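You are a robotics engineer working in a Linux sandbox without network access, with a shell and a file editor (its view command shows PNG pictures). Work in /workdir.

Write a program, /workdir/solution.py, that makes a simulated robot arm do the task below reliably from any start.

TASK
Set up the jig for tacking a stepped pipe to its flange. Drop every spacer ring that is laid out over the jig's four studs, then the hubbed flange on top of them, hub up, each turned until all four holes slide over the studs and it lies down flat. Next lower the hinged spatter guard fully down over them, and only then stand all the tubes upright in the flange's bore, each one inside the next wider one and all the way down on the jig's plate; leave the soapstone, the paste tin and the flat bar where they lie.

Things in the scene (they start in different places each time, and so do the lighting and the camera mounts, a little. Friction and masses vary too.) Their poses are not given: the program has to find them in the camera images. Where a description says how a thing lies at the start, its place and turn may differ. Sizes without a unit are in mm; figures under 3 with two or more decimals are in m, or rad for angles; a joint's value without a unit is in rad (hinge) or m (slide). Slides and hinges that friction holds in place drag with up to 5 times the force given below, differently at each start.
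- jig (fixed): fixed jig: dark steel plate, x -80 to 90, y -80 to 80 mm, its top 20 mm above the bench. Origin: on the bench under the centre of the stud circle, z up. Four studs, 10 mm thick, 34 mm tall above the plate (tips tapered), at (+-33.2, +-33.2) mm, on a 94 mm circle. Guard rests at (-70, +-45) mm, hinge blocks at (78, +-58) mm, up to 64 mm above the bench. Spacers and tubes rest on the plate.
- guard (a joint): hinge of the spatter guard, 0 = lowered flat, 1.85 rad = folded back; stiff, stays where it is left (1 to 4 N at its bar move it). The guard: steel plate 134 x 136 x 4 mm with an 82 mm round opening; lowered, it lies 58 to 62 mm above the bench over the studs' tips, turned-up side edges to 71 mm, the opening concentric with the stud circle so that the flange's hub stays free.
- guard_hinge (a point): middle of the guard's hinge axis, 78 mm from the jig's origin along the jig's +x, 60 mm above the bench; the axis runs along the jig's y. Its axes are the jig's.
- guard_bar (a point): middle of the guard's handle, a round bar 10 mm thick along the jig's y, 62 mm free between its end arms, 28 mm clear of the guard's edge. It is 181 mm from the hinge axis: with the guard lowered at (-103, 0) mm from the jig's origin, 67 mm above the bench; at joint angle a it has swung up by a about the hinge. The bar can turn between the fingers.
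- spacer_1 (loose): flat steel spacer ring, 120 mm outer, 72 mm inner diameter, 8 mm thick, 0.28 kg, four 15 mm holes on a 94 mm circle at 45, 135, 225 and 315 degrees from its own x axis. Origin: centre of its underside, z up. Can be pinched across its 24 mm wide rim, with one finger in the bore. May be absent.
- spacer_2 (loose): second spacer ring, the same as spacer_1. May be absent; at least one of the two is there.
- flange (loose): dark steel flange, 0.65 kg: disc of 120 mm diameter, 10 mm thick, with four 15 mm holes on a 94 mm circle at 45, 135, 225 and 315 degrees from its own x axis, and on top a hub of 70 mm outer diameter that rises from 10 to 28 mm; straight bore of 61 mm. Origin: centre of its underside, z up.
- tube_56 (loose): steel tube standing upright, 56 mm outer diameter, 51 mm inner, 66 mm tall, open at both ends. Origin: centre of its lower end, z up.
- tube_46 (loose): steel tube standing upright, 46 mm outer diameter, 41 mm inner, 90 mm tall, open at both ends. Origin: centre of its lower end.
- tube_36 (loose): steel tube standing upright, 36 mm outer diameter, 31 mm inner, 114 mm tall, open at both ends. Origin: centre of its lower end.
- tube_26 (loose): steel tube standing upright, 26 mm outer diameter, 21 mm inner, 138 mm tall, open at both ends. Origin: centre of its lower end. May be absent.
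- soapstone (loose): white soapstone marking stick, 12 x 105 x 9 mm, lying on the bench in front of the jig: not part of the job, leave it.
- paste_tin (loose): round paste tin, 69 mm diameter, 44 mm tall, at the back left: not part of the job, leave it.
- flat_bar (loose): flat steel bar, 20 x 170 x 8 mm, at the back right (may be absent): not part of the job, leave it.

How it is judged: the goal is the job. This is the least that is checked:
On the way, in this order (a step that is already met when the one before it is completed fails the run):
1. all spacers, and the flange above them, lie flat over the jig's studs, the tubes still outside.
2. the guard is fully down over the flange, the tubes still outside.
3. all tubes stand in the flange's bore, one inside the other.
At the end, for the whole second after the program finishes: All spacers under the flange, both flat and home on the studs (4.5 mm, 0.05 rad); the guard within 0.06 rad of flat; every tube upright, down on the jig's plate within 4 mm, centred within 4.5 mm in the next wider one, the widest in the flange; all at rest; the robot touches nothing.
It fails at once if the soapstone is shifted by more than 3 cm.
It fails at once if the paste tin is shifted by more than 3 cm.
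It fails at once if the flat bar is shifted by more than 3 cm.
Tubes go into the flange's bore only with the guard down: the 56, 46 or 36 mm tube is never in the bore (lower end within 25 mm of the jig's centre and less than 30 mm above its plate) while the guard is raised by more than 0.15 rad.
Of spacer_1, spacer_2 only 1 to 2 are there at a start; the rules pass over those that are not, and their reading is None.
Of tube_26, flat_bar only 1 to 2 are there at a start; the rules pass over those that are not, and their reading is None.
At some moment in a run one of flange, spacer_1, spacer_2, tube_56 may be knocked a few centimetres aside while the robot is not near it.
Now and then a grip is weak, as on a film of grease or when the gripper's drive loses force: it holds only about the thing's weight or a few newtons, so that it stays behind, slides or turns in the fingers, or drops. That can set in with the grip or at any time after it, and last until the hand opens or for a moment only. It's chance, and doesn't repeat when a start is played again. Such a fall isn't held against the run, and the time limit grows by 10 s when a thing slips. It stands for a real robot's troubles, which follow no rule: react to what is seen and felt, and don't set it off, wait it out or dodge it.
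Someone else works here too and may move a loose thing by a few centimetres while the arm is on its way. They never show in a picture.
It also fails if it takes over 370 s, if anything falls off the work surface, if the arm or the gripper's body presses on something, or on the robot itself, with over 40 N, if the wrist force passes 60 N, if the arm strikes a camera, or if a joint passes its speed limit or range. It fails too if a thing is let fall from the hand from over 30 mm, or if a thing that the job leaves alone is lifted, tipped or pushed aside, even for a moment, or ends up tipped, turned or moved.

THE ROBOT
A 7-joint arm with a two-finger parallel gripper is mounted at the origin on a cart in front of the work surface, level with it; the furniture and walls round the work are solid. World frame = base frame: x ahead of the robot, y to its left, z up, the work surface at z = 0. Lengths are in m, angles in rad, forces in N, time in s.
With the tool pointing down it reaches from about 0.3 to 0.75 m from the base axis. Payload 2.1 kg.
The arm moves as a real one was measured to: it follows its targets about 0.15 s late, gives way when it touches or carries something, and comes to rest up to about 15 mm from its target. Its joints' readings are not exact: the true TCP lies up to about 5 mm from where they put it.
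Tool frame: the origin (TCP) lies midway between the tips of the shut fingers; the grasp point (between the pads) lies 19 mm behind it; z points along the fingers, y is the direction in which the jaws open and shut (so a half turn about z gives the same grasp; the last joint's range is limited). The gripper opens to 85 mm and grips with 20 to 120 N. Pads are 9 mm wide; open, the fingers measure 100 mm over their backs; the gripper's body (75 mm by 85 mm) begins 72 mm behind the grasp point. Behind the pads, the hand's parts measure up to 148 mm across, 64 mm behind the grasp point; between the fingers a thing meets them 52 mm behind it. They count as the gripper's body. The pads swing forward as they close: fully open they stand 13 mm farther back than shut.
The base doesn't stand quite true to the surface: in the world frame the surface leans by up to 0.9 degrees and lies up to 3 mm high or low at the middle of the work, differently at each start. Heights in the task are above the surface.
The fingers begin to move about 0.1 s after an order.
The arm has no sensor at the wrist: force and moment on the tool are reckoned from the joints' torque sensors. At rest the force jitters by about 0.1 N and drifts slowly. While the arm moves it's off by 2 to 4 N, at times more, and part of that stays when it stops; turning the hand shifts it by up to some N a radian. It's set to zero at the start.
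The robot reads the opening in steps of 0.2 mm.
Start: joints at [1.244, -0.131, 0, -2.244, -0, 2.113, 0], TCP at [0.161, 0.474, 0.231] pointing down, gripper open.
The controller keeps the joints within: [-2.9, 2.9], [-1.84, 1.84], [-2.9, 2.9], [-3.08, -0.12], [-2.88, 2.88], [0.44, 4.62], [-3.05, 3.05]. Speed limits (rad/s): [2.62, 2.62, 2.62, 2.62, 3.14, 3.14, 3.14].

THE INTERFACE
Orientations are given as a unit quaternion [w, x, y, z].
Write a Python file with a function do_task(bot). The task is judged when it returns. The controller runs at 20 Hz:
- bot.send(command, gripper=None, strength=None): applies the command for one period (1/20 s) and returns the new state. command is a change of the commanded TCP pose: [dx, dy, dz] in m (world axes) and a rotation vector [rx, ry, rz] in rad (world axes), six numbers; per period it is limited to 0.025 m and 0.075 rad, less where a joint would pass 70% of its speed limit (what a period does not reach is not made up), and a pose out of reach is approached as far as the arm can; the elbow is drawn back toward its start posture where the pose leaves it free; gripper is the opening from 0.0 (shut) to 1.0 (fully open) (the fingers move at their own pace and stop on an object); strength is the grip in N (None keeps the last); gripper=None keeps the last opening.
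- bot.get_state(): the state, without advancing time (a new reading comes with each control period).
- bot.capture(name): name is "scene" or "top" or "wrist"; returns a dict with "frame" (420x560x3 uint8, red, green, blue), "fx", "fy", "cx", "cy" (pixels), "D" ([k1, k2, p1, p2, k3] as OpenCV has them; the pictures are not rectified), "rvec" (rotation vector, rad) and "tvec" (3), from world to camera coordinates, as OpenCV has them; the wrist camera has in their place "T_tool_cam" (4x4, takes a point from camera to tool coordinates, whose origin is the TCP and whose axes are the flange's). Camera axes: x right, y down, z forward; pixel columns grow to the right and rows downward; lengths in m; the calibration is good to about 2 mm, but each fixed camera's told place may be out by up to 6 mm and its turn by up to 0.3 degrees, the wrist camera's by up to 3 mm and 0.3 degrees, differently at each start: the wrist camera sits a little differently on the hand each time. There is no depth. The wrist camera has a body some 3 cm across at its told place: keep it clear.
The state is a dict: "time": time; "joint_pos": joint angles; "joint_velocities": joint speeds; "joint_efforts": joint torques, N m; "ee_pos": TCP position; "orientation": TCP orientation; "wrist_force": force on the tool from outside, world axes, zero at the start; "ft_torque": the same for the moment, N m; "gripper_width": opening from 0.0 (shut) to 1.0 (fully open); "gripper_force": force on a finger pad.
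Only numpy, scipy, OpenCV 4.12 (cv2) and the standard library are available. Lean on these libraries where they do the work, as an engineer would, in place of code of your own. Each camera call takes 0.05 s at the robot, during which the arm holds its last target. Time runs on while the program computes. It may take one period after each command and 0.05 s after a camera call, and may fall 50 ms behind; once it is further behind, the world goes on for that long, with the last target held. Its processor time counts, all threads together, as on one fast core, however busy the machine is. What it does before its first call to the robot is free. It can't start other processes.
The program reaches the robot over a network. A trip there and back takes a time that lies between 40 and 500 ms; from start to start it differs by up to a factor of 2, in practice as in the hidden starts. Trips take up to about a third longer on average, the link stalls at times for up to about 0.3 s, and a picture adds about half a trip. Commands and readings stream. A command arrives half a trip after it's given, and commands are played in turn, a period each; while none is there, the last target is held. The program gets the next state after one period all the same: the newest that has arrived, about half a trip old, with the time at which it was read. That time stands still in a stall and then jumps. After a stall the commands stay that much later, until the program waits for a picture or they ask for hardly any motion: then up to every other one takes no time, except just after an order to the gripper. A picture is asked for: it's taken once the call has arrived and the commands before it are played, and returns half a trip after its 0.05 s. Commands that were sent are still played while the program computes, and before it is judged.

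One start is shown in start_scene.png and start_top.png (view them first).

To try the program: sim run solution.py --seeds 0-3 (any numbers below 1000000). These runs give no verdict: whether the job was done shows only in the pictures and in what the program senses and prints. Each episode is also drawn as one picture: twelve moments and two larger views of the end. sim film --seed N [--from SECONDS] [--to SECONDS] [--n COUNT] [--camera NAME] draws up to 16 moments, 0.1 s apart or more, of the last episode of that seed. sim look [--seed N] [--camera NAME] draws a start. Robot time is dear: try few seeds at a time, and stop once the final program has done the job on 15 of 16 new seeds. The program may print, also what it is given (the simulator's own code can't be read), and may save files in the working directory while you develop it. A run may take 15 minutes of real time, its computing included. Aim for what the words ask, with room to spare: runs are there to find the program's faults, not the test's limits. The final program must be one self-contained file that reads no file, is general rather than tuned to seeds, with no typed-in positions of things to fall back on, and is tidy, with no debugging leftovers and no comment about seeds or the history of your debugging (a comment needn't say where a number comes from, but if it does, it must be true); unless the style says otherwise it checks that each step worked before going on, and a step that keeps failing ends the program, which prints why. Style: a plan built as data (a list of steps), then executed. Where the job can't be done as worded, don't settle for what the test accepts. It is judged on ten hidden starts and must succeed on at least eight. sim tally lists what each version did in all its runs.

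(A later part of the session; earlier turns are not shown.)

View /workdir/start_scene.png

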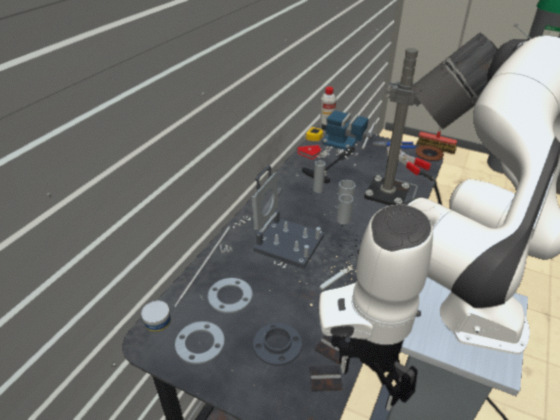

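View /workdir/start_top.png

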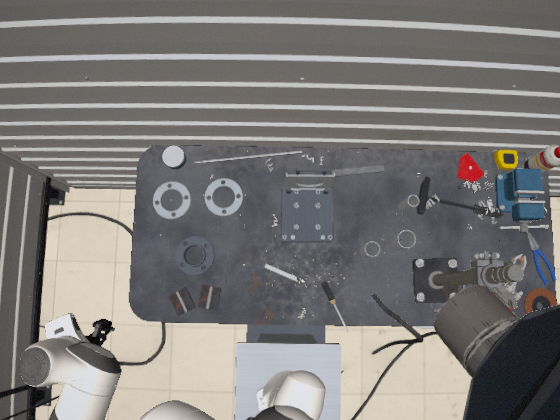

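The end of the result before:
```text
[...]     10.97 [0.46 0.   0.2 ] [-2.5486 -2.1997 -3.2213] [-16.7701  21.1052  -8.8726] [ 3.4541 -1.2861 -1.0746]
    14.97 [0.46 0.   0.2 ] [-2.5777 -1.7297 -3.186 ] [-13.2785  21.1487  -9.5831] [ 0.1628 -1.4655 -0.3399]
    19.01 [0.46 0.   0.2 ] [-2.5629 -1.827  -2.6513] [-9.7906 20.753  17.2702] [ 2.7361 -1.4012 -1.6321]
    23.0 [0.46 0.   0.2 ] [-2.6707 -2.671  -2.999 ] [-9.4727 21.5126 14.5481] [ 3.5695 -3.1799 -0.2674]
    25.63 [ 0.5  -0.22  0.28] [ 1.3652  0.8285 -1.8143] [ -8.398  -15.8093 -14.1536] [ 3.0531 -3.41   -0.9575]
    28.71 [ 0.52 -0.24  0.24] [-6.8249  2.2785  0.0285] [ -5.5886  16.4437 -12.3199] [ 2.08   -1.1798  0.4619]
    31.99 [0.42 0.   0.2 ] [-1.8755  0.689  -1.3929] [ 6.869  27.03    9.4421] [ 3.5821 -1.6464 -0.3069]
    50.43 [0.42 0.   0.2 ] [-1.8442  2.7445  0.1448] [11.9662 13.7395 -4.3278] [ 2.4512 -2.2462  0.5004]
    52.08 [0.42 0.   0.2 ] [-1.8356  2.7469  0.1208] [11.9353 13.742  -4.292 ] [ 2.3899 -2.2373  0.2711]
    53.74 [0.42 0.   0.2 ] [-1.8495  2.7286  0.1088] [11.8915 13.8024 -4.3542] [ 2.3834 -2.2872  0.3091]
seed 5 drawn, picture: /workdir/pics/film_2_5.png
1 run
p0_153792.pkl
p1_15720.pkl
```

```bash
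cd /workdir; python3 -c "import matplotlib" ; cat > dev/v1.py <<'E'
import pickle,glob,numpy as np,cv2
from scipy.spatial.transform import Rotation as Ro
np.set_printoptions(precision=2,suppress=True,linewidth=200)
log,pics=pickle.load(open(glob.glob('data/p1*')[0],'rb'))
ims=[c['frame'][...,::-1] for n,c,s in pics[2:]]
del ims[5]
cv2.imwrite('pics/a.png',np.vstack([np.hstack(ims[i*3:i*3+3]) for i in range(4)]))
for i,(p,q,s) in enumerate(log):
    if (32<s['time']<49.5 and i%7==0) or 6.4<s['time']<9:
        print(round(s['time'],2),p*1e3,s['ee_pos']*1e3,(Ro.from_quat(np.roll(s['orientation'],-1))*Ro.from_quat(q).inv()).as_rotvec()*1e3,s['wrist_force'])
E
python3 dev/v1.py
```

View /workdir/pics/a.png

```text
6.42 [500. 200. 200.] [498.98 200.02 197.49] [-10.94  23.99 -11.6 ] [ 4.7  -2.91 -0.6 ]
6.47 [499.81 199.07 200.47] [499.01 200.03 197.52] [-10.93  23.92 -11.53] [ 4.72 -2.96 -0.63]
6.52 [499.26 196.29 201.85] [499.   200.01 197.49] [-10.93  23.97 -11.65] [ 4.73 -2.89 -0.57]
6.56 [498.34 191.72 204.14] [499.01 200.01 197.5 ] [-10.9   23.95 -11.65] [ 4.67 -3.04 -0.56]
6.6 [497.09 185.44 207.28] [499.01 200.03 197.54] [-10.85  23.91 -11.63] [ 4.73 -2.96 -0.67]
6.65 [495.51 177.57 211.21] [498.98 200.04 197.49] [-10.91  24.   -11.6 ] [ 4.81 -3.05 -0.65]
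6.72 [493.65 168.26 215.87] [499.04 200.01 197.53] [-10.78  23.92 -11.71] [ 4.7  -2.98 -0.6 ]
6.77 [491.53 157.67 221.17] [499.15 199.68 197.55] [-10.73  23.93 -12.35] [ 4.73 -2.49 -0.5 ]
6.82 [489.2  146.01 227.  ] [499.53 198.69 197.91] [-10.27  23.42 -13.94] [ 4.46 -1.84 -0.55]
6.88 [486.7  133.49 233.26] [500.19 195.77 198.91] [ -9.1   22.3  -15.92] [ 3.88 -0.53 -1.6 ]
6.92 [484.07 120.35 239.83] [500.93 191.57 200.7 ] [ -7.07  20.26 -17.45] [ 3.46  0.04 -1.76]
6.96 [481.36 106.82 246.59] [501.57 187.74 202.51] [ -5.18  18.   -18.58] [ 3.94  1.46 -1.42]
7.0 [478.64  93.18 253.41] [502.39 181.81 205.43] [ -2.73  14.1  -19.76] [ 2.99  1.22 -2.11]
7.08 [475.93  79.65 260.17] [502.89 167.35 212.52] [  0.28   7.96 -22.06] [ 2.83  0.26 -1.17]
7.12 [473.3   66.51 266.74] [501.96 155.43 218.56] [  1.18   6.05 -23.38] [ 3.72 -0.52 -0.91]
7.17 [470.8   53.99 273.  ] [500.59 144.47 224.22] [  1.84   5.18 -24.64] [ 2.91 -0.59 -1.13]
7.22 [468.47  42.33 278.83] [497.94 128.21 232.94] [  2.74   4.2  -26.05] [ 3.49 -0.46 -0.61]
7.28 [466.35  31.74 284.13] [495.16 113.85 240.83] [  3.85   3.26 -27.08] [ 2.54 -2.24 -0.37]
7.33 [464.49  22.43 288.79] [491.99  99.47 248.71] [  5.05   2.3  -27.87] [ 2.45 -1.17 -0.19]
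7.35 [462.91  14.56 292.72] [490.35  92.66 252.51] [  5.98   1.64 -28.32] [ 2.93 -1.58 -0.42]
7.39 [461.66   8.28 295.86] [487.62  82.14 258.49] [  7.87   0.18 -28.73] [ 3.89 -2.17 -0.97]
7.47 [460.74   3.71 298.15] [482.59  64.56 268.07] [  9.65  -1.59 -28.05] [ 2.68 -0.07  0.12]
7.53 [460.19   0.93 299.53] [479.    51.35 274.78] [ 10.1   -2.59 -27.54] [ 2.98 -0.3  -0.16]
7.58 [460.   0. 300.] [476.3   40.49 280.17] [ 10.39  -3.56 -27.02] [ 3.29 -0.99 -0.52]
7.62 [460.   0. 300.] [474.33  31.95 284.42] [ 10.84  -4.5  -26.8 ] [ 2.61 -1.66 -0.83]
7.67 [460.   0. 300.] [472.17  22.68 288.94] [ 11.62  -5.51 -26.53] [ 2.61 -1.62 -0.42]
7.72 [460.   0. 300.] [469.94  13.84 293.35] [ 12.84  -6.75 -25.93] [ 2.26 -2.46 -0.26]
7.77 [460.   0. 300.] [468.6    8.98 295.8 ] [ 13.67  -7.43 -25.29] [ 2.83 -1.88  0.47]
7.83 [460.   0. 300.] [467.14   4.5  298.26] [ 14.84  -8.1  -24.06] [ 2.22 -1.55 -0.96]
7.87 [460.   0. 300.] [466.5    2.79 299.27] [ 15.48  -8.33 -23.03] [ 2.27 -1.9  -1.01]
7.92 [460.   0. 300.] [466.13   2.02 299.69] [ 15.61  -8.24 -21.28] [ 2.09 -1.46 -0.63]
7.97 [460.   0. 300.] [465.96   2.23 299.49] [ 15.46  -7.78 -20.08] [ 2.57 -1.05 -0.87]
8.0 [460.   0. 300.] [465.69   2.66 299.18] [ 15.01  -7.13 -19.07] [ 3.08 -1.23 -1.19]
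8.07 [460.   0. 300.] [465.11   3.74 298.59] [ 13.56  -5.92 -16.65] [ 2.75 -1.18 -0.23]
8.11 [460.   0. 300.] [464.96   4.04 298.47] [ 12.76  -5.73 -15.89] [ 2.76 -0.82 -0.14]
8.17 [460.   0. 300.] [464.77   4.23 298.38] [ 11.29  -5.54 -15.24] [ 2.5  -0.9   0.09]
8.21 [460.   0. 300.] [464.71   4.04 298.41] [ 10.4   -5.59 -15.28] [ 2.51 -0.95  0.03]
8.24 [460.   0. 300.] [464.74   3.75 298.51] [  9.63  -5.89 -15.19] [ 2.56 -0.96 -0.15]
8.28 [460.   0. 300.] [464.7    3.43 298.57] [  8.76  -6.02 -15.06] [ 2.48 -0.88 -0.29]
8.35 [460.   0. 300.] [464.73   2.79 298.75] [  7.33  -6.44 -14.93] [ 2.79 -0.72  0.07]
8.43 [460.   0. 300.] [464.67   2.2  298.84] [  5.7   -6.67 -14.7 ] [ 3.03 -0.73 -0.19]
8.47 [460.   0. 300.] [464.6    1.95 298.84] [  4.58  -6.71 -14.43] [ 3.1  -0.4  -0.13]
8.53 [460.   0. 300.] [464.54   1.73 298.86] [  3.45  -6.77 -14.22] [ 3.22 -0.47 -0.11]
8.55 [460.   0. 300.] [464.51   1.67 298.89] [  2.91  -6.82 -14.01] [ 3.23 -0.32 -0.11]
8.95 [460.   0. 300.] [464.13   0.11 299.09] [ -4.68  -7.36 -12.46] [ 2.89 -0.48  0.07]
8.99 [460.   0. 300.] [464.08   0.08 299.05] [ -4.92  -7.26 -12.35] [ 3.01 -0.59  0.11]
32.27 [421.   0. 200.] [418.16   0.84 198.63] [ 7.5  26.83  9.19] [ 3.62 -1.7  -0.43]
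32.65 [422.   0. 200.] [418.68   1.45 198.89] [10.62 24.91  7.87] [ 3.14 -2.04 -0.19]
32.99 [423.   0. 200.] [419.09   2.1  199.1 ] [13.35 23.4   7.06] [ 3.07 -2.06 -0.62]
33.35 [424.   0. 200.] [419.6    2.29 199.36] [14.32 21.59  6.54] [ 3.51 -2.08 -0.68]
33.7 [425.   0. 200.] [420.05   2.25 199.54] [14.08 20.07  6.42] [ 3.36 -2.18 -0.89]
33.94 [426.   0. 200.] [420.47   2.19 199.69] [13.9  18.62  6.43] [ 3.68 -2.02 -0.54]
34.38 [427.   0. 200.] [420.9    2.19 199.85] [13.75 17.09  6.43] [ 3.93 -1.75 -0.51]
34.75 [428.   0. 200.] [421.4    2.17 200.04] [13.6  15.44  6.47] [ 3.72 -1.54 -0.56]
35.09 [427.   0. 200.] [421.87   2.17 200.2 ] [13.5  13.84  6.52] [ 3.65 -1.53 -0.4 ]
35.45 [426.   0. 200.] [421.86   2.15 200.22] [13.51 13.83  6.45] [ 3.75 -1.5  -0.41]
35.77 [425.   0. 200.] [421.87   2.17 200.25] [13.6  13.74  6.45] [ 3.71 -1.52 -0.45]
36.13 [424.   0. 200.] [421.85   2.17 200.26] [13.61 13.78  6.43] [ 3.77 -1.45 -0.51]
36.48 [423.   0. 200.] [421.84   2.17 200.27] [13.61 13.8   6.46] [ 3.84 -1.41 -0.45]
36.83 [422.   0. 200.] [421.42   2.17 199.85] [13.64 14.72  6.47] [ 3.99 -1.34 -0.21]
37.18 [421.   0. 200.] [420.85   2.19 199.33] [13.64 15.95  6.61] [ 4.15 -1.33 -0.32]
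37.53 [420.   0. 200.] [420.35   2.22 198.85] [13.77 17.06  6.45] [ 3.83 -1.36  0.13]
37.9 [420.   1. 200.] [419.85   2.4  198.39] [13.73 18.07  6.53] [ 4.19 -1.65  0.22]
38.25 [420.   2. 200.] [419.81   3.38 198.33] [13.58 18.22  6.57] [ 4.   -1.28  0.2 ]
38.58 [420.   3. 200.] [419.83   4.29 198.37] [13.56 18.21  6.56] [ 4.1  -1.9  -0.35]
38.94 [420.   4. 200.] [419.81   5.29 198.37] [13.48 18.24  6.59] [ 3.92 -2.11 -0.41]
39.27 [420.   5. 200.] [419.8    6.35 198.37] [13.45 18.26  6.72] [ 4.02 -2.36 -0.12]
39.64 [420.   6. 200.] [419.8    7.31 198.4 ] [13.4  18.22  6.63] [ 3.83 -2.36 -0.05]
39.99 [420.   7. 200.] [419.76   8.28 198.38] [13.35 18.33  6.65] [ 3.74 -2.2   0.19]
40.33 [420.   8. 200.] [419.75   9.3  198.37] [13.33 18.34  6.61] [ 3.65 -2.32  0.35]
40.67 [420.   7. 200.] [419.74  10.29 198.41] [13.27 18.29  6.61] [ 3.89 -2.42  0.24]
41.01 [420.   6. 200.] [419.74   9.04 198.39] [13.13 18.35  4.74] [ 3.31 -2.03  0.92]
41.39 [420.   5. 200.] [419.76   8.08 198.4 ] [12.84 18.35  3.51] [ 3.85 -1.15  1.21]
41.75 [420.   4. 200.] [419.76   7.09 198.38] [12.68 18.35  2.03] [ 4.08 -0.78  0.74]
42.09 [420.   3. 200.] [419.78   6.18 198.37] [12.49 18.36  0.8 ] [ 3.83 -0.55  0.69]
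42.44 [420.   2. 200.] [419.83   5.3  198.42] [12.33 18.22 -0.44] [ 3.49 -0.67  0.58]
42.79 [420.   1. 200.] [419.82   4.39 198.42] [12.2  18.21 -1.86] [ 2.89 -0.67  0.75]
43.14 [420.   0. 200.] [419.83   3.58 198.45] [12.03 18.19 -2.95] [ 2.88 -0.68  0.1 ]
43.5 [420.   0. 201.] [419.8    2.74 198.37] [11.98 18.32 -4.34] [ 3.13 -0.79  0.03]
43.81 [420.   0. 202.] [419.81   2.73 198.4 ] [12.01 18.25 -4.41] [ 3.04 -0.78 -0.01]
44.19 [420.   0. 203.] [419.79   2.74 198.39] [12.   18.31 -4.39] [ 3.02 -0.9   0.01]
44.53 [420.   0. 204.] [420.03   2.75 199.11] [11.97 16.57 -4.27] [ 3.02 -1.34  0.  ]
44.89 [420.   0. 205.] [420.33   2.71 200.  ] [11.98 14.45 -4.46] [ 3.12 -1.58 -0.6 ]
45.23 [420.   0. 206.] [420.56   2.73 200.81] [11.94 12.57 -4.3 ] [ 2.94 -1.28 -0.37]
45.57 [420.   0. 207.] [420.83   2.74 201.62] [11.91 10.58 -4.27] [ 2.6  -1.57 -0.61]
45.93 [420.   0. 208.] [421.11   2.72 202.5 ] [11.93  8.53 -4.26] [ 2.81 -1.68 -0.65]
46.28 [420.   0. 207.] [421.44   2.75 203.33] [11.93  6.54 -4.2 ] [ 2.43 -1.93 -0.46]
46.63 [420.   0. 206.] [421.42   2.74 203.31] [11.96  6.59 -4.31] [ 2.53 -2.06 -0.57]
47.0 [420.   0. 205.] [421.44   2.74 203.31] [11.93  6.58 -4.28] [ 2.56 -2.04 -0.54]
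47.35 [420.   0. 204.] [421.43   2.72 203.31] [11.93  6.61 -4.35] [ 2.58 -2.03 -0.61]
47.69 [420.   0. 203.] [421.01   2.73 202.91] [11.93  7.53 -4.31] [ 2.88 -1.61 -0.08]
48.03 [420.   0. 202.] [420.26   2.73 202.18] [11.92  9.11 -4.27] [ 3.07 -1.38  0.13]
48.36 [420.   0. 201.] [419.57   2.71 201.52] [11.9  10.65 -4.37] [ 3.2  -1.55  0.26]
48.73 [420.   0. 200.] [418.85   2.7  200.82] [11.92 12.24 -4.37] [ 2.74 -1.58  0.52]
49.08 [420.   0. 200.] [418.18   2.74 200.17] [11.92 13.67 -4.32] [ 2.56 -1.98  0.44]
49.42 [420.   0. 200.] [418.14   2.75 200.12] [11.91 13.8  -4.3 ] [ 2.59 -2.1   0.41]
Traceback (most recent call last):
  File "<string>", line 1, in <module>
    import matplotlib
ModuleNotFoundError: No module named 'matplotlib'
```

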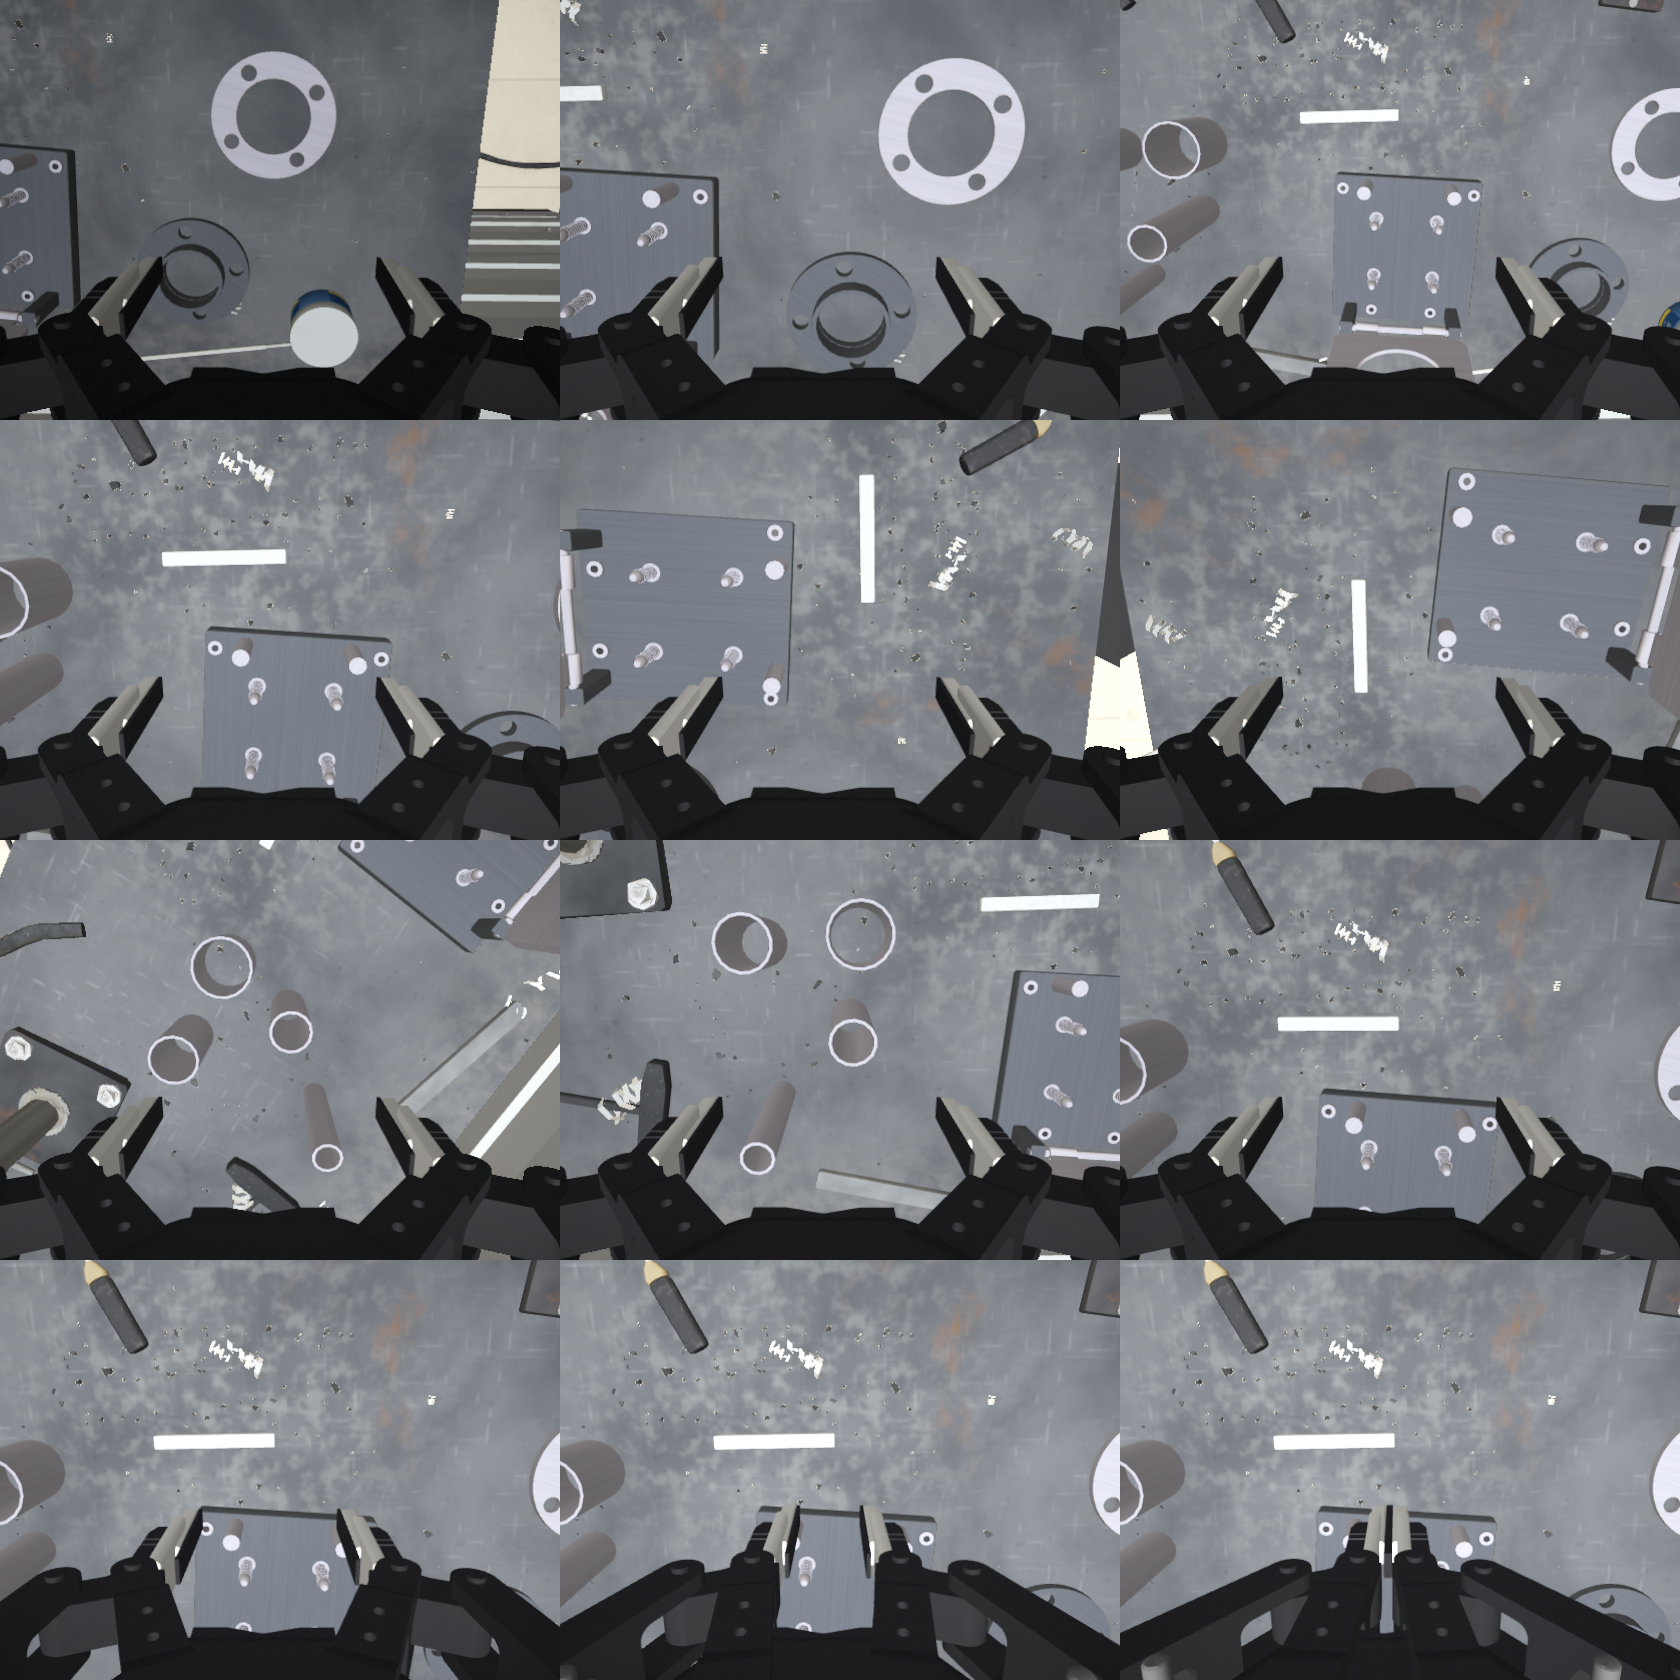

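```bash
cd /workdir; cat > dev/kin.py <<'E'
import numpy as np
from scipy.spatial.transform import Rotation as Ro
def fk(q):
    a=[0,0,0,.0825,-.0825,0,.088];dd=[.333,0,.316,0,.384,0,0.2984];al=np.array([0,-1,1,1,-1,1,1])*np.pi/2
    T=np.eye(4);Z=[];O=[]
    for i in range(7):
        c,s,ca,sa=np.cos(q[i]),np.sin(q[i]),np.cos(al[i]),np.sin(al[i])
        T=T@np.array([[c,-s,0,a[i]],[s*ca,c*ca,-sa,-sa*dd[i]],[s*sa,c*sa,ca,ca*dd[i]],[0,0,0,1]])
        Z.append(T[:3,2]);O.append(T[:3,3])
    Z=np.array(Z);O=np.array(O)
    return T,np.vstack([np.cross(Z,T[:3,3]-O).T,Z.T])
E
cat > dev/v2.py <<'E'
import pickle,glob,numpy as np,cv2
from kin import *
np.set_printoptions(precision=1,suppress=True,linewidth=220)
log,pics=pickle.load(open(glob.glob('data/p1*')[0],'rb'))
for i,(p,q,s) in enumerate(log):
    if i%7==0 and s['time']<50:
        T,J=fk(s['joint_pos'])
        e=np.r_[p-s['ee_pos'],(Ro.from_quat(q)*Ro.from_quat(np.roll(s['orientation'],-1)).inv()).as_rotvec()]
        print('%5.2f'%s['time'],s['joint_pos']*1e3,np.linalg.pinv(J)@e*1e3,(T[:3,3]-s['ee_pos'])*1e3)
E
python3 dev/v2.py
```

```text
 0.48 [ 1244.   -131.8    -0.  -2245.      0.   2112.6    -0. ] [ 0.  -0.   0.  -0.   0.  -0.1 -0. ] [0. 0. 0.]
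 1.16 [ 1244.1  -131.8    -0.  -2244.9     0.   2112.6     0. ] [-9.8 -4.7 -8.4 -3.4 -1.3 -1.5 12.9] [0. 0. 0.]
 1.49 [ 1238.2  -131.8   -14.4 -2244.9     0.   2112.6     2.4] [-60.5 -30.2 -50.  -19.8 -10.4 -10.4  90.8] [ 0. -0.  0.]
 1.82 [ 1175.2  -133.1   -67.  -2244.9    -0.   2112.6    50.4] [-101.5  -30.7  -80.1   -1.4  -25.   -29.5  171.3] [ 0. -0.  0.]
 2.21 [ 1052.1  -137.9  -151.4 -2226.9    -6.9  2109.3   169.1] [-97.1  51.  -74.5  88.  -19.9 -54.8 190.3] [ 0. -0.  0.]
 2.52 [  948.7   -99.7  -212.9 -2158.7    -7.6  2093.9   292.3] [-79.2 118.1 -68.7 155.    4.1 -70.2 177.3] [-0. -0.  0.]
 2.89 [  845.7     8.9  -255.8 -2021.     -7.6  2060.8   428.3] [-28.6  81.5 -28.7 113.2  33.2 -65.6  91. ] [-0. -0.  0.]
 3.26 [  791.9    75.9  -259.4 -1932.9     4.5  2029.    502. ] [ -0.8  18.2   0.3  32.2  21.9 -37.5  19.7] [-0.  0.  0.]
 3.58 [  775.6    81.   -240.2 -1924.7     5.4  2021.8   516.3] [ -2.3  12.8  -0.6  23.9  19.2 -30.1   6.7] [-0.  0.  0.]
 3.94 [  748.5    81.   -213.7 -1924.4     5.4  2021.6   517.3] [ -1.4  12.1  -0.1  23.5  16.3 -29.9   7.8] [-0.  0.  0.]
 4.64 [  721.     80.9  -185.5 -1924.      5.3  2021.5   518.5] [-28.5 -31.  -24.7 -89.3   8.1  40.9 -41.9] [-0. -0.  0.]
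 4.98 [  666.8    80.9  -185.1 -1973.7     5.4  2027.6   493.1] [ -50.4  -83.1  -43.8 -206.    -4.4  150.2 -107. ] [0. 0. 0.]
 5.33 [  580.1    56.   -210.6 -2118.      5.4  2132.7   389.8] [  5.3 -41.2   5.2 -40.   -2.   39.8 -11.7] [0. 0. 0.]
 5.68 [  577.2    35.7  -195.4 -2131.2     5.4  2139.5   389.2] [ -0.9 -20.6  -0.8 -26.3  -2.   32.8 -11.1] [0. 0. 0.]
 6.37 [  541.2    35.7  -160.7 -2132.9     5.3  2141.8   389.2] [ -0.3 -20.6  -0.2 -24.6  -2.5  30.5 -10.7] [0. 0. 0.]
 6.72 [  536.2    35.6  -155.8 -2132.9     5.4  2141.9   389.2] [-24.3 -90.2 -23.7 -67.5 -16.1   4.6 -51. ] [0. 0. 0.]
 7.08 [  478.8   -18.2  -158.2 -2161.7    -0.   2136.3   342.7] [ -65.4 -214.   -66.1 -127.2  -46.   -76.9 -128.1] [ 0. -0.  0.]
 7.39 [  383.9  -177.4  -210.9 -2217.6   -32.8  2045.1   220. ] [ -58.4 -147.9  -63.5  -52.5  -53.6  -93.  -122.5] [ 0. -0.  0.]
 7.77 [  291.5  -292.6  -255.  -2233.1   -64.4  1957.     95.9] [ -5.2 -23.2  -3.4  -8.4 -20.6 -22.8 -25.2] [-0. -0.  0.]
 8.11 [  272.2  -303.3  -245.5 -2236.6   -64.7  1947.4    76.8] [ -1.9 -11.1   1.4  -4.9 -15.4 -12.8 -10.3] [-0. -0.  0.]
 8.47 [  241.5  -303.3  -217.5 -2237.8   -64.7  1947.5    71.5] [ -0.2  -9.1  -0.5  -3.9  -6.5 -12.1 -12.5] [-0. -0.  0.]
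 9.14 [  205.6  -303.3  -183.8 -2239.5   -64.8  1947.4    65.9] [  0.8   3.3  -5.9 -45.7   3.8  42.2 -15.9] [-0.  0.  0.]
 9.48 [  192.8  -298.4  -173.5 -2274.2   -64.7  1965.1    63.3] [  -0.2   50.3  -15.4 -168.3    7.2  233.   -18. ] [0. 0. 0.]
 9.84 [  175.8  -217.5  -166.5 -2401.2   -62.4  2155.6    57.4] [  1.9   0.2  -7.1 -16.6  15.4  47.7 -21.1] [0. 0. 0.]
10.19 [  156.7  -201.5  -149.4 -2407.8   -57.   2185.8    53. ] [  2.  -14.8  -5.6 -10.   15.6  18.  -21.2] [0. 0. 0.]
10.92 [  126.7  -201.5  -120.2 -2407.8   -49.5  2185.7    47.2] [  2.1 -13.8  -5.6 -10.   15.9  18.3 -21.3] [0. 0. 0.]
11.28 [  122.7  -201.5  -116.2 -2407.8   -48.5  2185.7    46. ] [  6.8 -14.2 -10.1 -10.5  14.2  18.8 -72.5] [0. 0. 0.]
11.63 [  116.8  -201.5  -110.4 -2407.8   -47.1  2185.8    -4. ] [  19.2  -15.1  -21.4  -11.6    9.6   20.  -205. ] [0. 0. 0.]
11.96 [  116.7  -201.5  -110.4 -2407.8   -47.1  2185.8  -159.5] [  30.9  -16.1  -32.1  -12.6    5.    21.1 -331.2] [0. 0. 0.]
12.32 [  116.7  -201.4  -110.4 -2407.8   -47.1  2185.8  -442.6] [  35.5  -16.5  -36.2  -13.     3.2   21.4 -379.9] [0. 0. 0.]
12.67 [  116.7  -201.5  -111.6 -2407.8   -47.1  2185.8  -761.6] [  36.2  -16.5  -35.7  -12.9    3.1   21.4 -380.9] [0. 0. 0.]
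13.03 [  125.5  -201.5  -121.5 -2407.8   -47.1  2185.8 -1097.8] [  28.5  -15.9  -27.3  -11.9    3.8   20.3 -293.8] [0. 0. 0.]
13.38 [  132.   -201.5  -127.9 -2407.8   -47.1  2185.7 -1347.1] [  17.5  -15.1  -17.2  -11.1    6.4   19.3 -177.7] [0. 0. 0.]
13.72 [  132.1  -201.5  -128.  -2407.8   -47.2  2185.7 -1490.8] [  5.7 -14.3  -6.3 -10.3  10.9  18.5 -51.2] [0. 0. 0.]
14.07 [  132.1  -201.5  -128.1 -2407.8   -47.1  2185.8 -1522. ] [  2.9 -14.   -3.7 -10.1  11.9  18.2 -21. ] [0. 0. 0.]
14.42 [  132.1  -201.4  -127.4 -2407.8   -47.1  2185.8 -1524.2] [  2.4 -14.   -3.9 -10.1  12.1  18.2 -18.9] [0. 0. 0.]
15.09 [  120.3  -201.5  -114.6 -2407.8   -44.   2185.8 -1526.4] [  0.6 -13.6  -3.5 -10.   12.7  18.2  -6.2] [0. 0. 0.]
15.47 [  111.   -201.5  -106.5 -2407.8   -39.2  2185.8 -1526.6] [-10.9 -12.6   8.   -9.3  14.6  17.5 119.4] [0. 0. 0.]
15.82 [   93.4  -201.4   -91.  -2407.7   -31.5  2185.7 -1459.6] [-26.4 -11.5  24.   -8.8  17.2  16.9 292.1] [0. 0. 0.]
16.16 [   66.3  -201.5   -64.2 -2407.8   -25.3  2185.8 -1253.1] [-36.3 -10.6  32.7  -8.1  21.5  16.3 397.4] [0. 0. 0.]
16.52 [   32.5  -201.5   -30.8 -2407.8   -17.7  2185.8  -941.6] [-37.6 -10.3  33.6  -7.9  22.9  16.1 412.2] [0. 0. 0.]
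16.87 [    2.1  -201.4    -0.9 -2407.8   -11.   2185.8  -622.2] [-33.9 -10.6  30.1  -8.   22.7  16.2 373.6] [0. 0. 0.]
17.22 [  -22.5  -201.5    23.2 -2407.8    -5.9  2185.8  -325.8] [-23.4 -11.1  20.3  -8.6  20.1  16.8 261. ] [0. 0. 0.]
17.57 [  -36.3  -201.5    36.7 -2407.7    -3.1  2185.8  -114.3] [ -8.8 -11.8   6.8  -9.5  15.6  17.7 104.3] [0. 0. 0.]
17.90 [  -38.5  -201.5    38.6 -2407.8    -2.7  2185.8   -27.2] [ -0.8 -12.1  -0.4  -9.9  12.9  18.4  19.3] [0. 0. 0.]
18.27 [  -38.4  -201.5    38.5 -2407.8    -2.7  2185.8   -17.5] [  0.1 -12.2  -1.2 -10.   12.6  18.4   9.9] [0. 0. 0.]
19.01 [  -38.4  -201.5    38.6 -2407.8    -2.8  2185.8   -16.3] [  0.1 -12.2  -1.4 -10.   12.6  18.4   8.7] [0. 0. 0.]
19.32 [  -38.4  -201.5    38.6 -2407.7    -2.8  2185.8   -15.7] [ -6.2 -11.9   4.6  -9.6  14.9  18.   77.9] [0. 0. 0.]
19.70 [  -38.4  -201.5    38.6 -2407.8    -2.8  2185.8    49.6] [-18.6 -11.4  16.   -8.8  19.3  17.  211.2] [0. 0. 0.]
20.06 [  -38.4  -201.5    38.6 -2407.8    -2.8  2185.8   238.5] [-28.3 -10.9  24.9  -8.1  22.7  16.2 315.4] [0. 0. 0.]
20.41 [  -47.7  -201.5    47.9 -2407.7    -0.9  2185.8   508.4] [-34.1 -10.8  30.   -7.7  25.3  15.6 377.1] [0. 0. 0.]
20.76 [  -68.7  -201.4    68.6 -2407.8     3.7  2185.8   833.6] [-32.7 -11.2  28.4  -7.6  25.6  15.5 361.4] [0. 0. 0.]
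21.07 [  -84.9  -201.5    84.5 -2407.8     7.6  2185.7  1119.5] [-27.7 -11.8  23.7  -8.   24.1  16.  307.5] [0. 0. 0.]
21.46 [  -95.3  -201.4    94.6 -2407.8    10.3  2185.8  1391.2] [-12.9 -12.6  10.3  -9.1  18.9  17.2 149.9] [0. 0. 0.]
21.81 [  -95.9  -201.5    95.  -2407.8    10.5  2185.8  1521.1] [ -1.7 -12.9   0.   -9.8  14.9  18.1  29.4] [0. 0. 0.]
22.16 [  -95.9  -201.5    95.1 -2407.8    10.4  2185.8  1542.1] [  0.2 -12.9  -1.8  -9.9  14.2  18.3   8.9] [0. 0. 0.]
22.51 [  -95.9  -201.4    95.1 -2407.8    10.5  2185.8  1544.1] [  0.4 -13.   -2.   -9.9  14.1  18.2   6.9] [0. 0. 0.]
23.19 [  -94.1  -201.5    91.4 -2407.7    10.5  2185.8  1544.3] [ -9.  -11.9 -22.    5.5   6.7   3.9 -57.8] [0. 0. 0.]
23.54 [  -91.6  -201.5    72.3 -2403.1    10.5  2185.8  1527.9] [ -58.1   -0.8 -127.2   92.   -30.4  -76.5 -396.8] [0. 0. 0.]
23.90 [ -125.1  -199.6   -57.5 -2323.4    -2.6  2152.   1217.2] [ -53.    89.3 -140.   202.5  -26.2 -142.6 -491.5] [-0. -0.  0.]
24.23 [ -189.1  -129.7  -158.1 -2157.1    -8.4  2068.1   826.1] [ -19.1   91.9  -49.1  148.4    1.7  -97.6 -239. ] [-0.  0.  0.]
24.59 [ -229.4   -48.6  -182.3 -2029.9    -8.5  2006.2   620.9] [  0.4  15.8  -1.1  28.3   2.4 -36.8 -30.9] [-0.  0.  0.]
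24.95 [ -234.7   -43.6  -173.6 -2023.7    -8.5  1998.5   610. ] [ -1.6  11.   -2.5  22.1   2.5 -29.1 -20.1] [-0.  0.  0.]
25.63 [ -266.6   -43.6  -142.6 -2023.6    -8.5  1998.3   608.5] [ -1.3  11.1  -2.3  22.    3.6 -28.8 -19.4] [-0.  0.  0.]
26.01 [ -271.5   -43.6  -137.8 -2023.6    -8.5  1998.2   607.3] [  -0.7   22.8   -6.1   23.9    6.5  -18.9 -136.1] [-0.  0.  0.]
26.37 [ -284.6   -36.7  -127.3 -2023.3    -8.5  1998.2   506.8] [  -0.3   45.8  -11.1   28.6   11.4    6.3 -333.7] [-0.  0.  0.]
26.69 [ -298.4    -8.   -119.7 -2012.6    -8.5  1998.2   255.3] [  -4.1   52.3   -7.    25.8   12.5   34.  -421.8] [0. 0. 0.]
27.07 [ -317.5    33.   -108.2 -1998.7    -8.5  2018.4  -103.6] [  -8.2   36.4    0.4   20.1   14.4   30.7 -294.1] [0. 0. 0.]
27.40 [ -334.4    58.2   -95.6 -1989.6    -8.5  2034.2  -340. ] [ -5.1  16.3   0.6  14.2  15.6  15.9 -97.3] [0. 0. 0.]
27.76 [ -345.4    64.    -84.8 -1985.6    -8.5  2036.5  -410.3] [ -3.4  10.8  -0.8  10.9  15.4  12.9 -27. ] [0. 0. 0.]
28.11 [ -352.9    64.    -77.2 -1985.4    -8.5  2036.6  -413.5] [ -3.3  10.7  -0.9  10.7  14.8  12.8 -23.4] [0. 0. 0.]
28.78 [ -362.8    64.    -67.1 -1985.4    -8.5  2036.5  -413.6] [ -0.8   3.5   1.1   0.2  13.3  16.1 -18. ] [0. 0. 0.]
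29.14 [ -364.1    64.    -62.4 -1985.6    -8.5  2036.6  -413.6] [  39.1 -122.1   34.8 -183.4    2.6   73.8   63.9] [0. 0. 0.]
29.48 [ -350.9    15.3    -4.5 -2078.     -8.4  2048.6  -369.4] [  72.7 -255.7   70.6 -354.1   13.1  141.9  156.1] [ 0. -0.  0.]
29.86 [ -266.1  -172.6    89.3 -2329.8    10.7  2106.4  -211.7] [  57.5 -163.2   66.9 -210.    45.8   98.9  123. ] [ 0. -0.  0.]
30.20 [ -186.7  -291.7   156.7 -2483.9    43.6  2153.8   -87.6] [ 12.9 -50.3  11.5 -55.6  26.1  46.7  32. ] [0. 0. 0.]
30.56 [ -165.2  -320.3   161.3 -2517.8    48.1  2171.6   -57.8] [  2.5 -21.1  -2.7 -21.   17.4  28.7   6.3] [0. 0. 0.]
30.90 [ -154.2  -320.3   148.8 -2517.9    48.1  2172.2   -55.5] [  2.4 -20.6  -0.7 -21.   13.   28.4   7.5] [0. 0. 0.]
31.25 [ -137.5  -320.2   132.3 -2518.5    48.   2172.6   -52.5] [  1.  -20.    0.9 -20.5   6.9  28.3   9.4] [0. 0. 0.]
31.95 [ -110.9  -320.3   105.9 -2519.3    48.   2173.    -48. ] [ -1.2 -19.    3.5 -19.8  -2.8  28.3  12.4] [ 0. -0.  0.]
32.27 [ -108.2  -320.3   103.3 -2519.4    48.   2173.2   -47.4] [ -1.6 -15.7   3.8 -16.8  -4.1  28.4  12.9] [ 0. -0.  0.]
32.65 [  -97.9  -320.3    93.  -2519.4    48.   2174.8   -45.6] [ -2.5 -12.2   5.  -13.8  -8.2  27.1  14.3] [ 0. -0.  0.]
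32.99 [  -88.8  -320.3    84.1 -2519.4    48.1  2176.    -44.1] [ -3.4  -8.8   5.9 -10.9 -11.7  26.2  15.6] [ 0. -0.  0.]
33.35 [  -80.2  -320.3    75.6 -2519.4    46.1  2177.6   -41.9] [ -3.7  -5.4   6.4  -8.  -13.3  24.9  16.1] [ 0. -0.  0.]
33.70 [  -72.5  -320.3    68.2 -2519.3    43.   2179.1   -39.4] [ -3.8  -2.    6.4  -5.1 -13.4  23.7  16.1] [ 0. -0.  0.]
33.94 [  -67.8  -320.3    63.6 -2519.3    41.1  2180.5   -37.9] [ -3.9   1.2   6.5  -2.1 -13.5  22.6  16.3] [ 0. -0.  0.]
34.38 [  -60.9  -320.3    56.9 -2519.4    38.5  2182.    -35.8] [ -4.    4.6   6.5   0.9 -13.7  21.3  16.4] [ 0. -0.  0.]
34.75 [  -55.5  -320.2    51.7 -2519.3    36.3  2183.6   -34.1] [ -4.    7.8   6.5   3.8 -13.8  20.   16.5] [ 0. -0.  0.]
35.09 [  -50.9  -320.2    47.3 -2519.3    34.6  2185.2   -32.8] [ -4.    4.7   6.3   0.8 -13.6  18.3  16.3] [ 0. -0.  0.]
35.45 [  -46.7  -320.3    43.2 -2519.3    33.   2185.2   -31.5] [ -3.9   1.7   6.3  -2.2 -13.5  18.1  16.2] [ 0. -0.  0.]
35.77 [  -43.3  -320.3    39.9 -2519.4    31.9  2185.2   -30.6] [ -3.9  -1.4   6.3  -5.1 -13.5  17.9  16.2] [ 0. -0.  0.]
36.13 [  -40.1  -320.3    36.7 -2519.4    30.7  2185.1   -29.6] [ -3.8  -4.5   6.2  -8.1 -13.4  17.8  16.1] [ 0. -0.  0.]
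36.48 [  -37.3  -320.3    34.  -2519.4    29.6  2185.1   -28.8] [ -3.8  -7.6   6.2 -11.1 -13.4  17.7  16. ] [ 0. -0.  0.]
36.83 [  -34.9  -320.3    31.6 -2520.3    28.7  2185.2   -28.1] [ -3.8 -10.8   6.2 -13.1 -13.3  17.4  16. ] [ 0. -0.  0.]
37.18 [  -32.3  -320.3    29.2 -2521.5    27.8  2185.1   -27.5] [ -3.8 -13.9   6.1 -14.9 -13.3  17.3  16.1] [ 0. -0.  0.]
37.53 [  -30.5  -320.3    27.4 -2522.6    27.3  2185.1   -26.9] [ -3.8 -17.1   6.1 -16.8 -13.4  17.1  16. ] [ 0. -0.  0.]
37.90 [  -28.6  -320.3    26.  -2523.7    26.7  2185.2   -26.1] [ -3.  -17.1   7.2 -15.6 -12.9  17.1  17.6] [ 0. -0.  0.]
38.25 [  -25.9  -320.3    25.7 -2523.8    26.4  2185.2   -23.6] [ -3.  -17.1   7.2 -15.6 -12.8  17.   17.6] [ 0. -0.  0.]
38.58 [  -23.6  -320.3    25.6 -2523.7    26.4  2185.1   -21.4] [ -2.9 -17.1   7.3 -15.6 -12.7  17.1  17.8] [ 0. -0.  0.]
38.94 [  -21.1  -320.3    25.5 -2523.8    26.3  2185.2   -18.9] [ -2.9 -17.    7.3 -15.6 -12.7  17.1  17.8] [ 0. -0.  0.]
39.27 [  -18.7  -320.3    25.5 -2523.7    26.3  2185.2   -16.6] [ -3.  -17.    7.2 -15.6 -12.7  17.1  17.8] [ 0. -0.  0.]
39.64 [  -16.2  -320.3    25.4 -2523.7    26.3  2185.2   -14.2] [ -2.9 -16.9   7.3 -15.5 -12.7  17.1  17.8] [ 0. -0.  0.]
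39.99 [  -13.8  -320.3    25.3 -2523.7    26.2  2185.1   -11.8] [ -2.9 -16.9   7.3 -15.5 -12.7  17.1  17.8] [ 0. -0.  0.]
40.33 [  -11.4  -320.3    25.3 -2523.7    26.3  2185.2    -9.4] [ -2.9 -16.9   7.3 -15.4 -12.7  17.1  17.8] [ 0. -0.  0.]
40.67 [   -9.   -320.3    25.3 -2523.7    26.2  2185.2    -7. ] [ -4.9 -16.8   4.6 -15.5 -13.9  17.   13.9] [ 0. -0.  0.]
41.01 [   -9.   -320.3    22.5 -2523.7    24.9  2185.1    -7. ] [ -4.4 -16.9   4.6 -15.5 -13.7  17.1  12.5] [ 0. -0.  0.]
41.39 [   -8.8  -320.3    20.3 -2523.7    23.7  2185.1    -7. ] [ -4.3 -16.9   4.2 -15.5 -13.6  17.1  11. ] [ 0. -0.  0.]
41.75 [   -8.8  -320.3    18.1 -2523.8    22.6  2185.1    -7. ] [ -4.1 -16.9   3.9 -15.5 -13.5  17.    9.4] [ 0. -0.  0.]
42.09 [   -8.8  -320.3    16.1 -2523.8    21.6  2185.1    -7.1] [ -4.  -16.9   3.5 -15.5 -13.5  17.    7.8] [ 0. -0.  0.]
42.44 [   -8.8  -320.3    14.1 -2523.7    20.6  2185.2    -7.1] [ -3.9 -16.9   3.1 -15.6 -13.5  17.    6.3] [ 0. -0.  0.]
42.79 [   -8.8  -320.3    12.1 -2523.7    19.7  2185.2    -7. ] [ -3.8 -16.9   2.7 -15.6 -13.5  17.    4.6] [ 0. -0.  0.]
43.14 [   -8.8  -320.4    10.3 -2523.7    18.7  2185.1    -7.1] [ -3.9 -16.8   2.2 -15.6 -13.6  17.    3. ] [ 0. -0.  0.]
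43.50 [   -8.8  -320.3     8.4 -2523.8    17.9  2185.2    -7. ] [ -2.9 -18.3   3.1 -14.  -13.2  14.1   3.3] [ 0. -0.  0.]
43.81 [   -8.9  -320.3     8.4 -2523.8    18.   2185.2    -7. ] [ -2.9 -19.7   3.1 -12.6 -13.2  11.2   3.3] [ 0. -0.  0.]
44.19 [   -8.8  -320.3     8.4 -2523.8    18.   2185.1    -7. ] [ -2.9 -21.1   3.1 -11.1 -13.2   8.4   3.4] [ 0. -0.  0.]
44.53 [   -8.8  -322.      8.4 -2523.8    17.9  2185.1    -7.1] [ -3.  -20.8   3.1  -9.7 -13.2   5.5   3.4] [ 0. -0.  0.]
44.89 [   -8.9  -324.1     8.4 -2523.7    17.9  2185.2    -7. ] [ -2.9 -20.1   3.2  -8.2 -13.3   2.6   3.4] [ 0. -0.  0.]
45.23 [   -8.8  -326.1     8.4 -2523.8    17.9  2185.1    -7. ] [ -3.  -19.5   3.1  -6.7 -13.3  -0.2   3.4] [ 0. -0.  0.]
45.57 [   -8.8  -328.      8.4 -2523.8    17.9  2185.2    -7. ] [ -3.  -18.9   3.1  -5.1 -13.3  -3.1   3.4] [ 0. -0.  0.]
45.93 [   -8.8  -330.      8.3 -2523.7    17.9  2185.1    -7.1] [ -3.  -18.3   3.1  -3.7 -13.3  -6.    3.5] [ 0. -0.  0.]
46.28 [   -8.8  -331.8     8.4 -2523.5    18.   2185.2    -7.1] [ -3.1 -15.1   3.1  -5.3 -13.3  -3.1   3.4] [ 0. -0.  0.]
46.63 [   -8.8  -331.7     8.4 -2523.6    18.   2185.2    -7. ] [ -3.1 -13.7   3.2  -6.8 -13.3  -0.3   3.3] [ 0. -0.  0.]
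47.00 [   -8.8  -331.7     8.4 -2523.5    18.   2185.2    -7. ] [ -3.  -12.4   3.2  -8.3 -13.2   2.6   3.3] [ 0. -0.  0.]
47.35 [   -8.8  -331.7     8.3 -2523.5    17.9  2185.2    -7. ] [ -3.  -11.    3.2  -9.8 -13.2   5.5   3.2] [ 0. -0.  0.]
47.69 [   -8.8  -331.7     8.4 -2524.4    17.9  2185.1    -7. ] [ -3.   -9.6   3.2 -10.4 -13.2   8.4   3.2] [ 0. -0.  0.]
48.03 [   -8.8  -331.8     8.4 -2526.1    17.9  2185.2    -7. ] [ -3.   -8.2   3.2 -10.2 -13.1  11.2   3.2] [ 0. -0.  0.]
48.36 [   -8.8  -331.8     8.4 -2527.6    17.9  2185.1    -7. ] [ -3.   -6.8   3.2 -10.2 -13.1  14.1   3.2] [ 0. -0.  0.]
48.73 [   -8.9  -331.7     8.4 -2529.1    17.9  2185.1    -7. ] [ -3.   -5.4   3.3 -10.1 -13.1  17.    3.2] [ 0. -0.  0.]
49.08 [   -8.8  -331.8     8.4 -2530.6    17.9  2185.1    -7. ] [ -3.   -5.4   3.2  -8.6 -13.1  17.    3.2] [ 0. -0.  0.]
49.42 [   -8.8  -331.7     8.4 -2530.7    17.9  2185.1    -7. ] [ -3.   -5.4   3.2  -8.5 -13.1  17.    3.2] [ 0. -0.  0.]
49.78 [   -8.8  -331.7     8.4 -2530.7    17.9  2185.1    -7. ] [ -3.   -5.5   3.2  -8.5 -13.1  17.    3.2] [ 0. -0.  0.]
```

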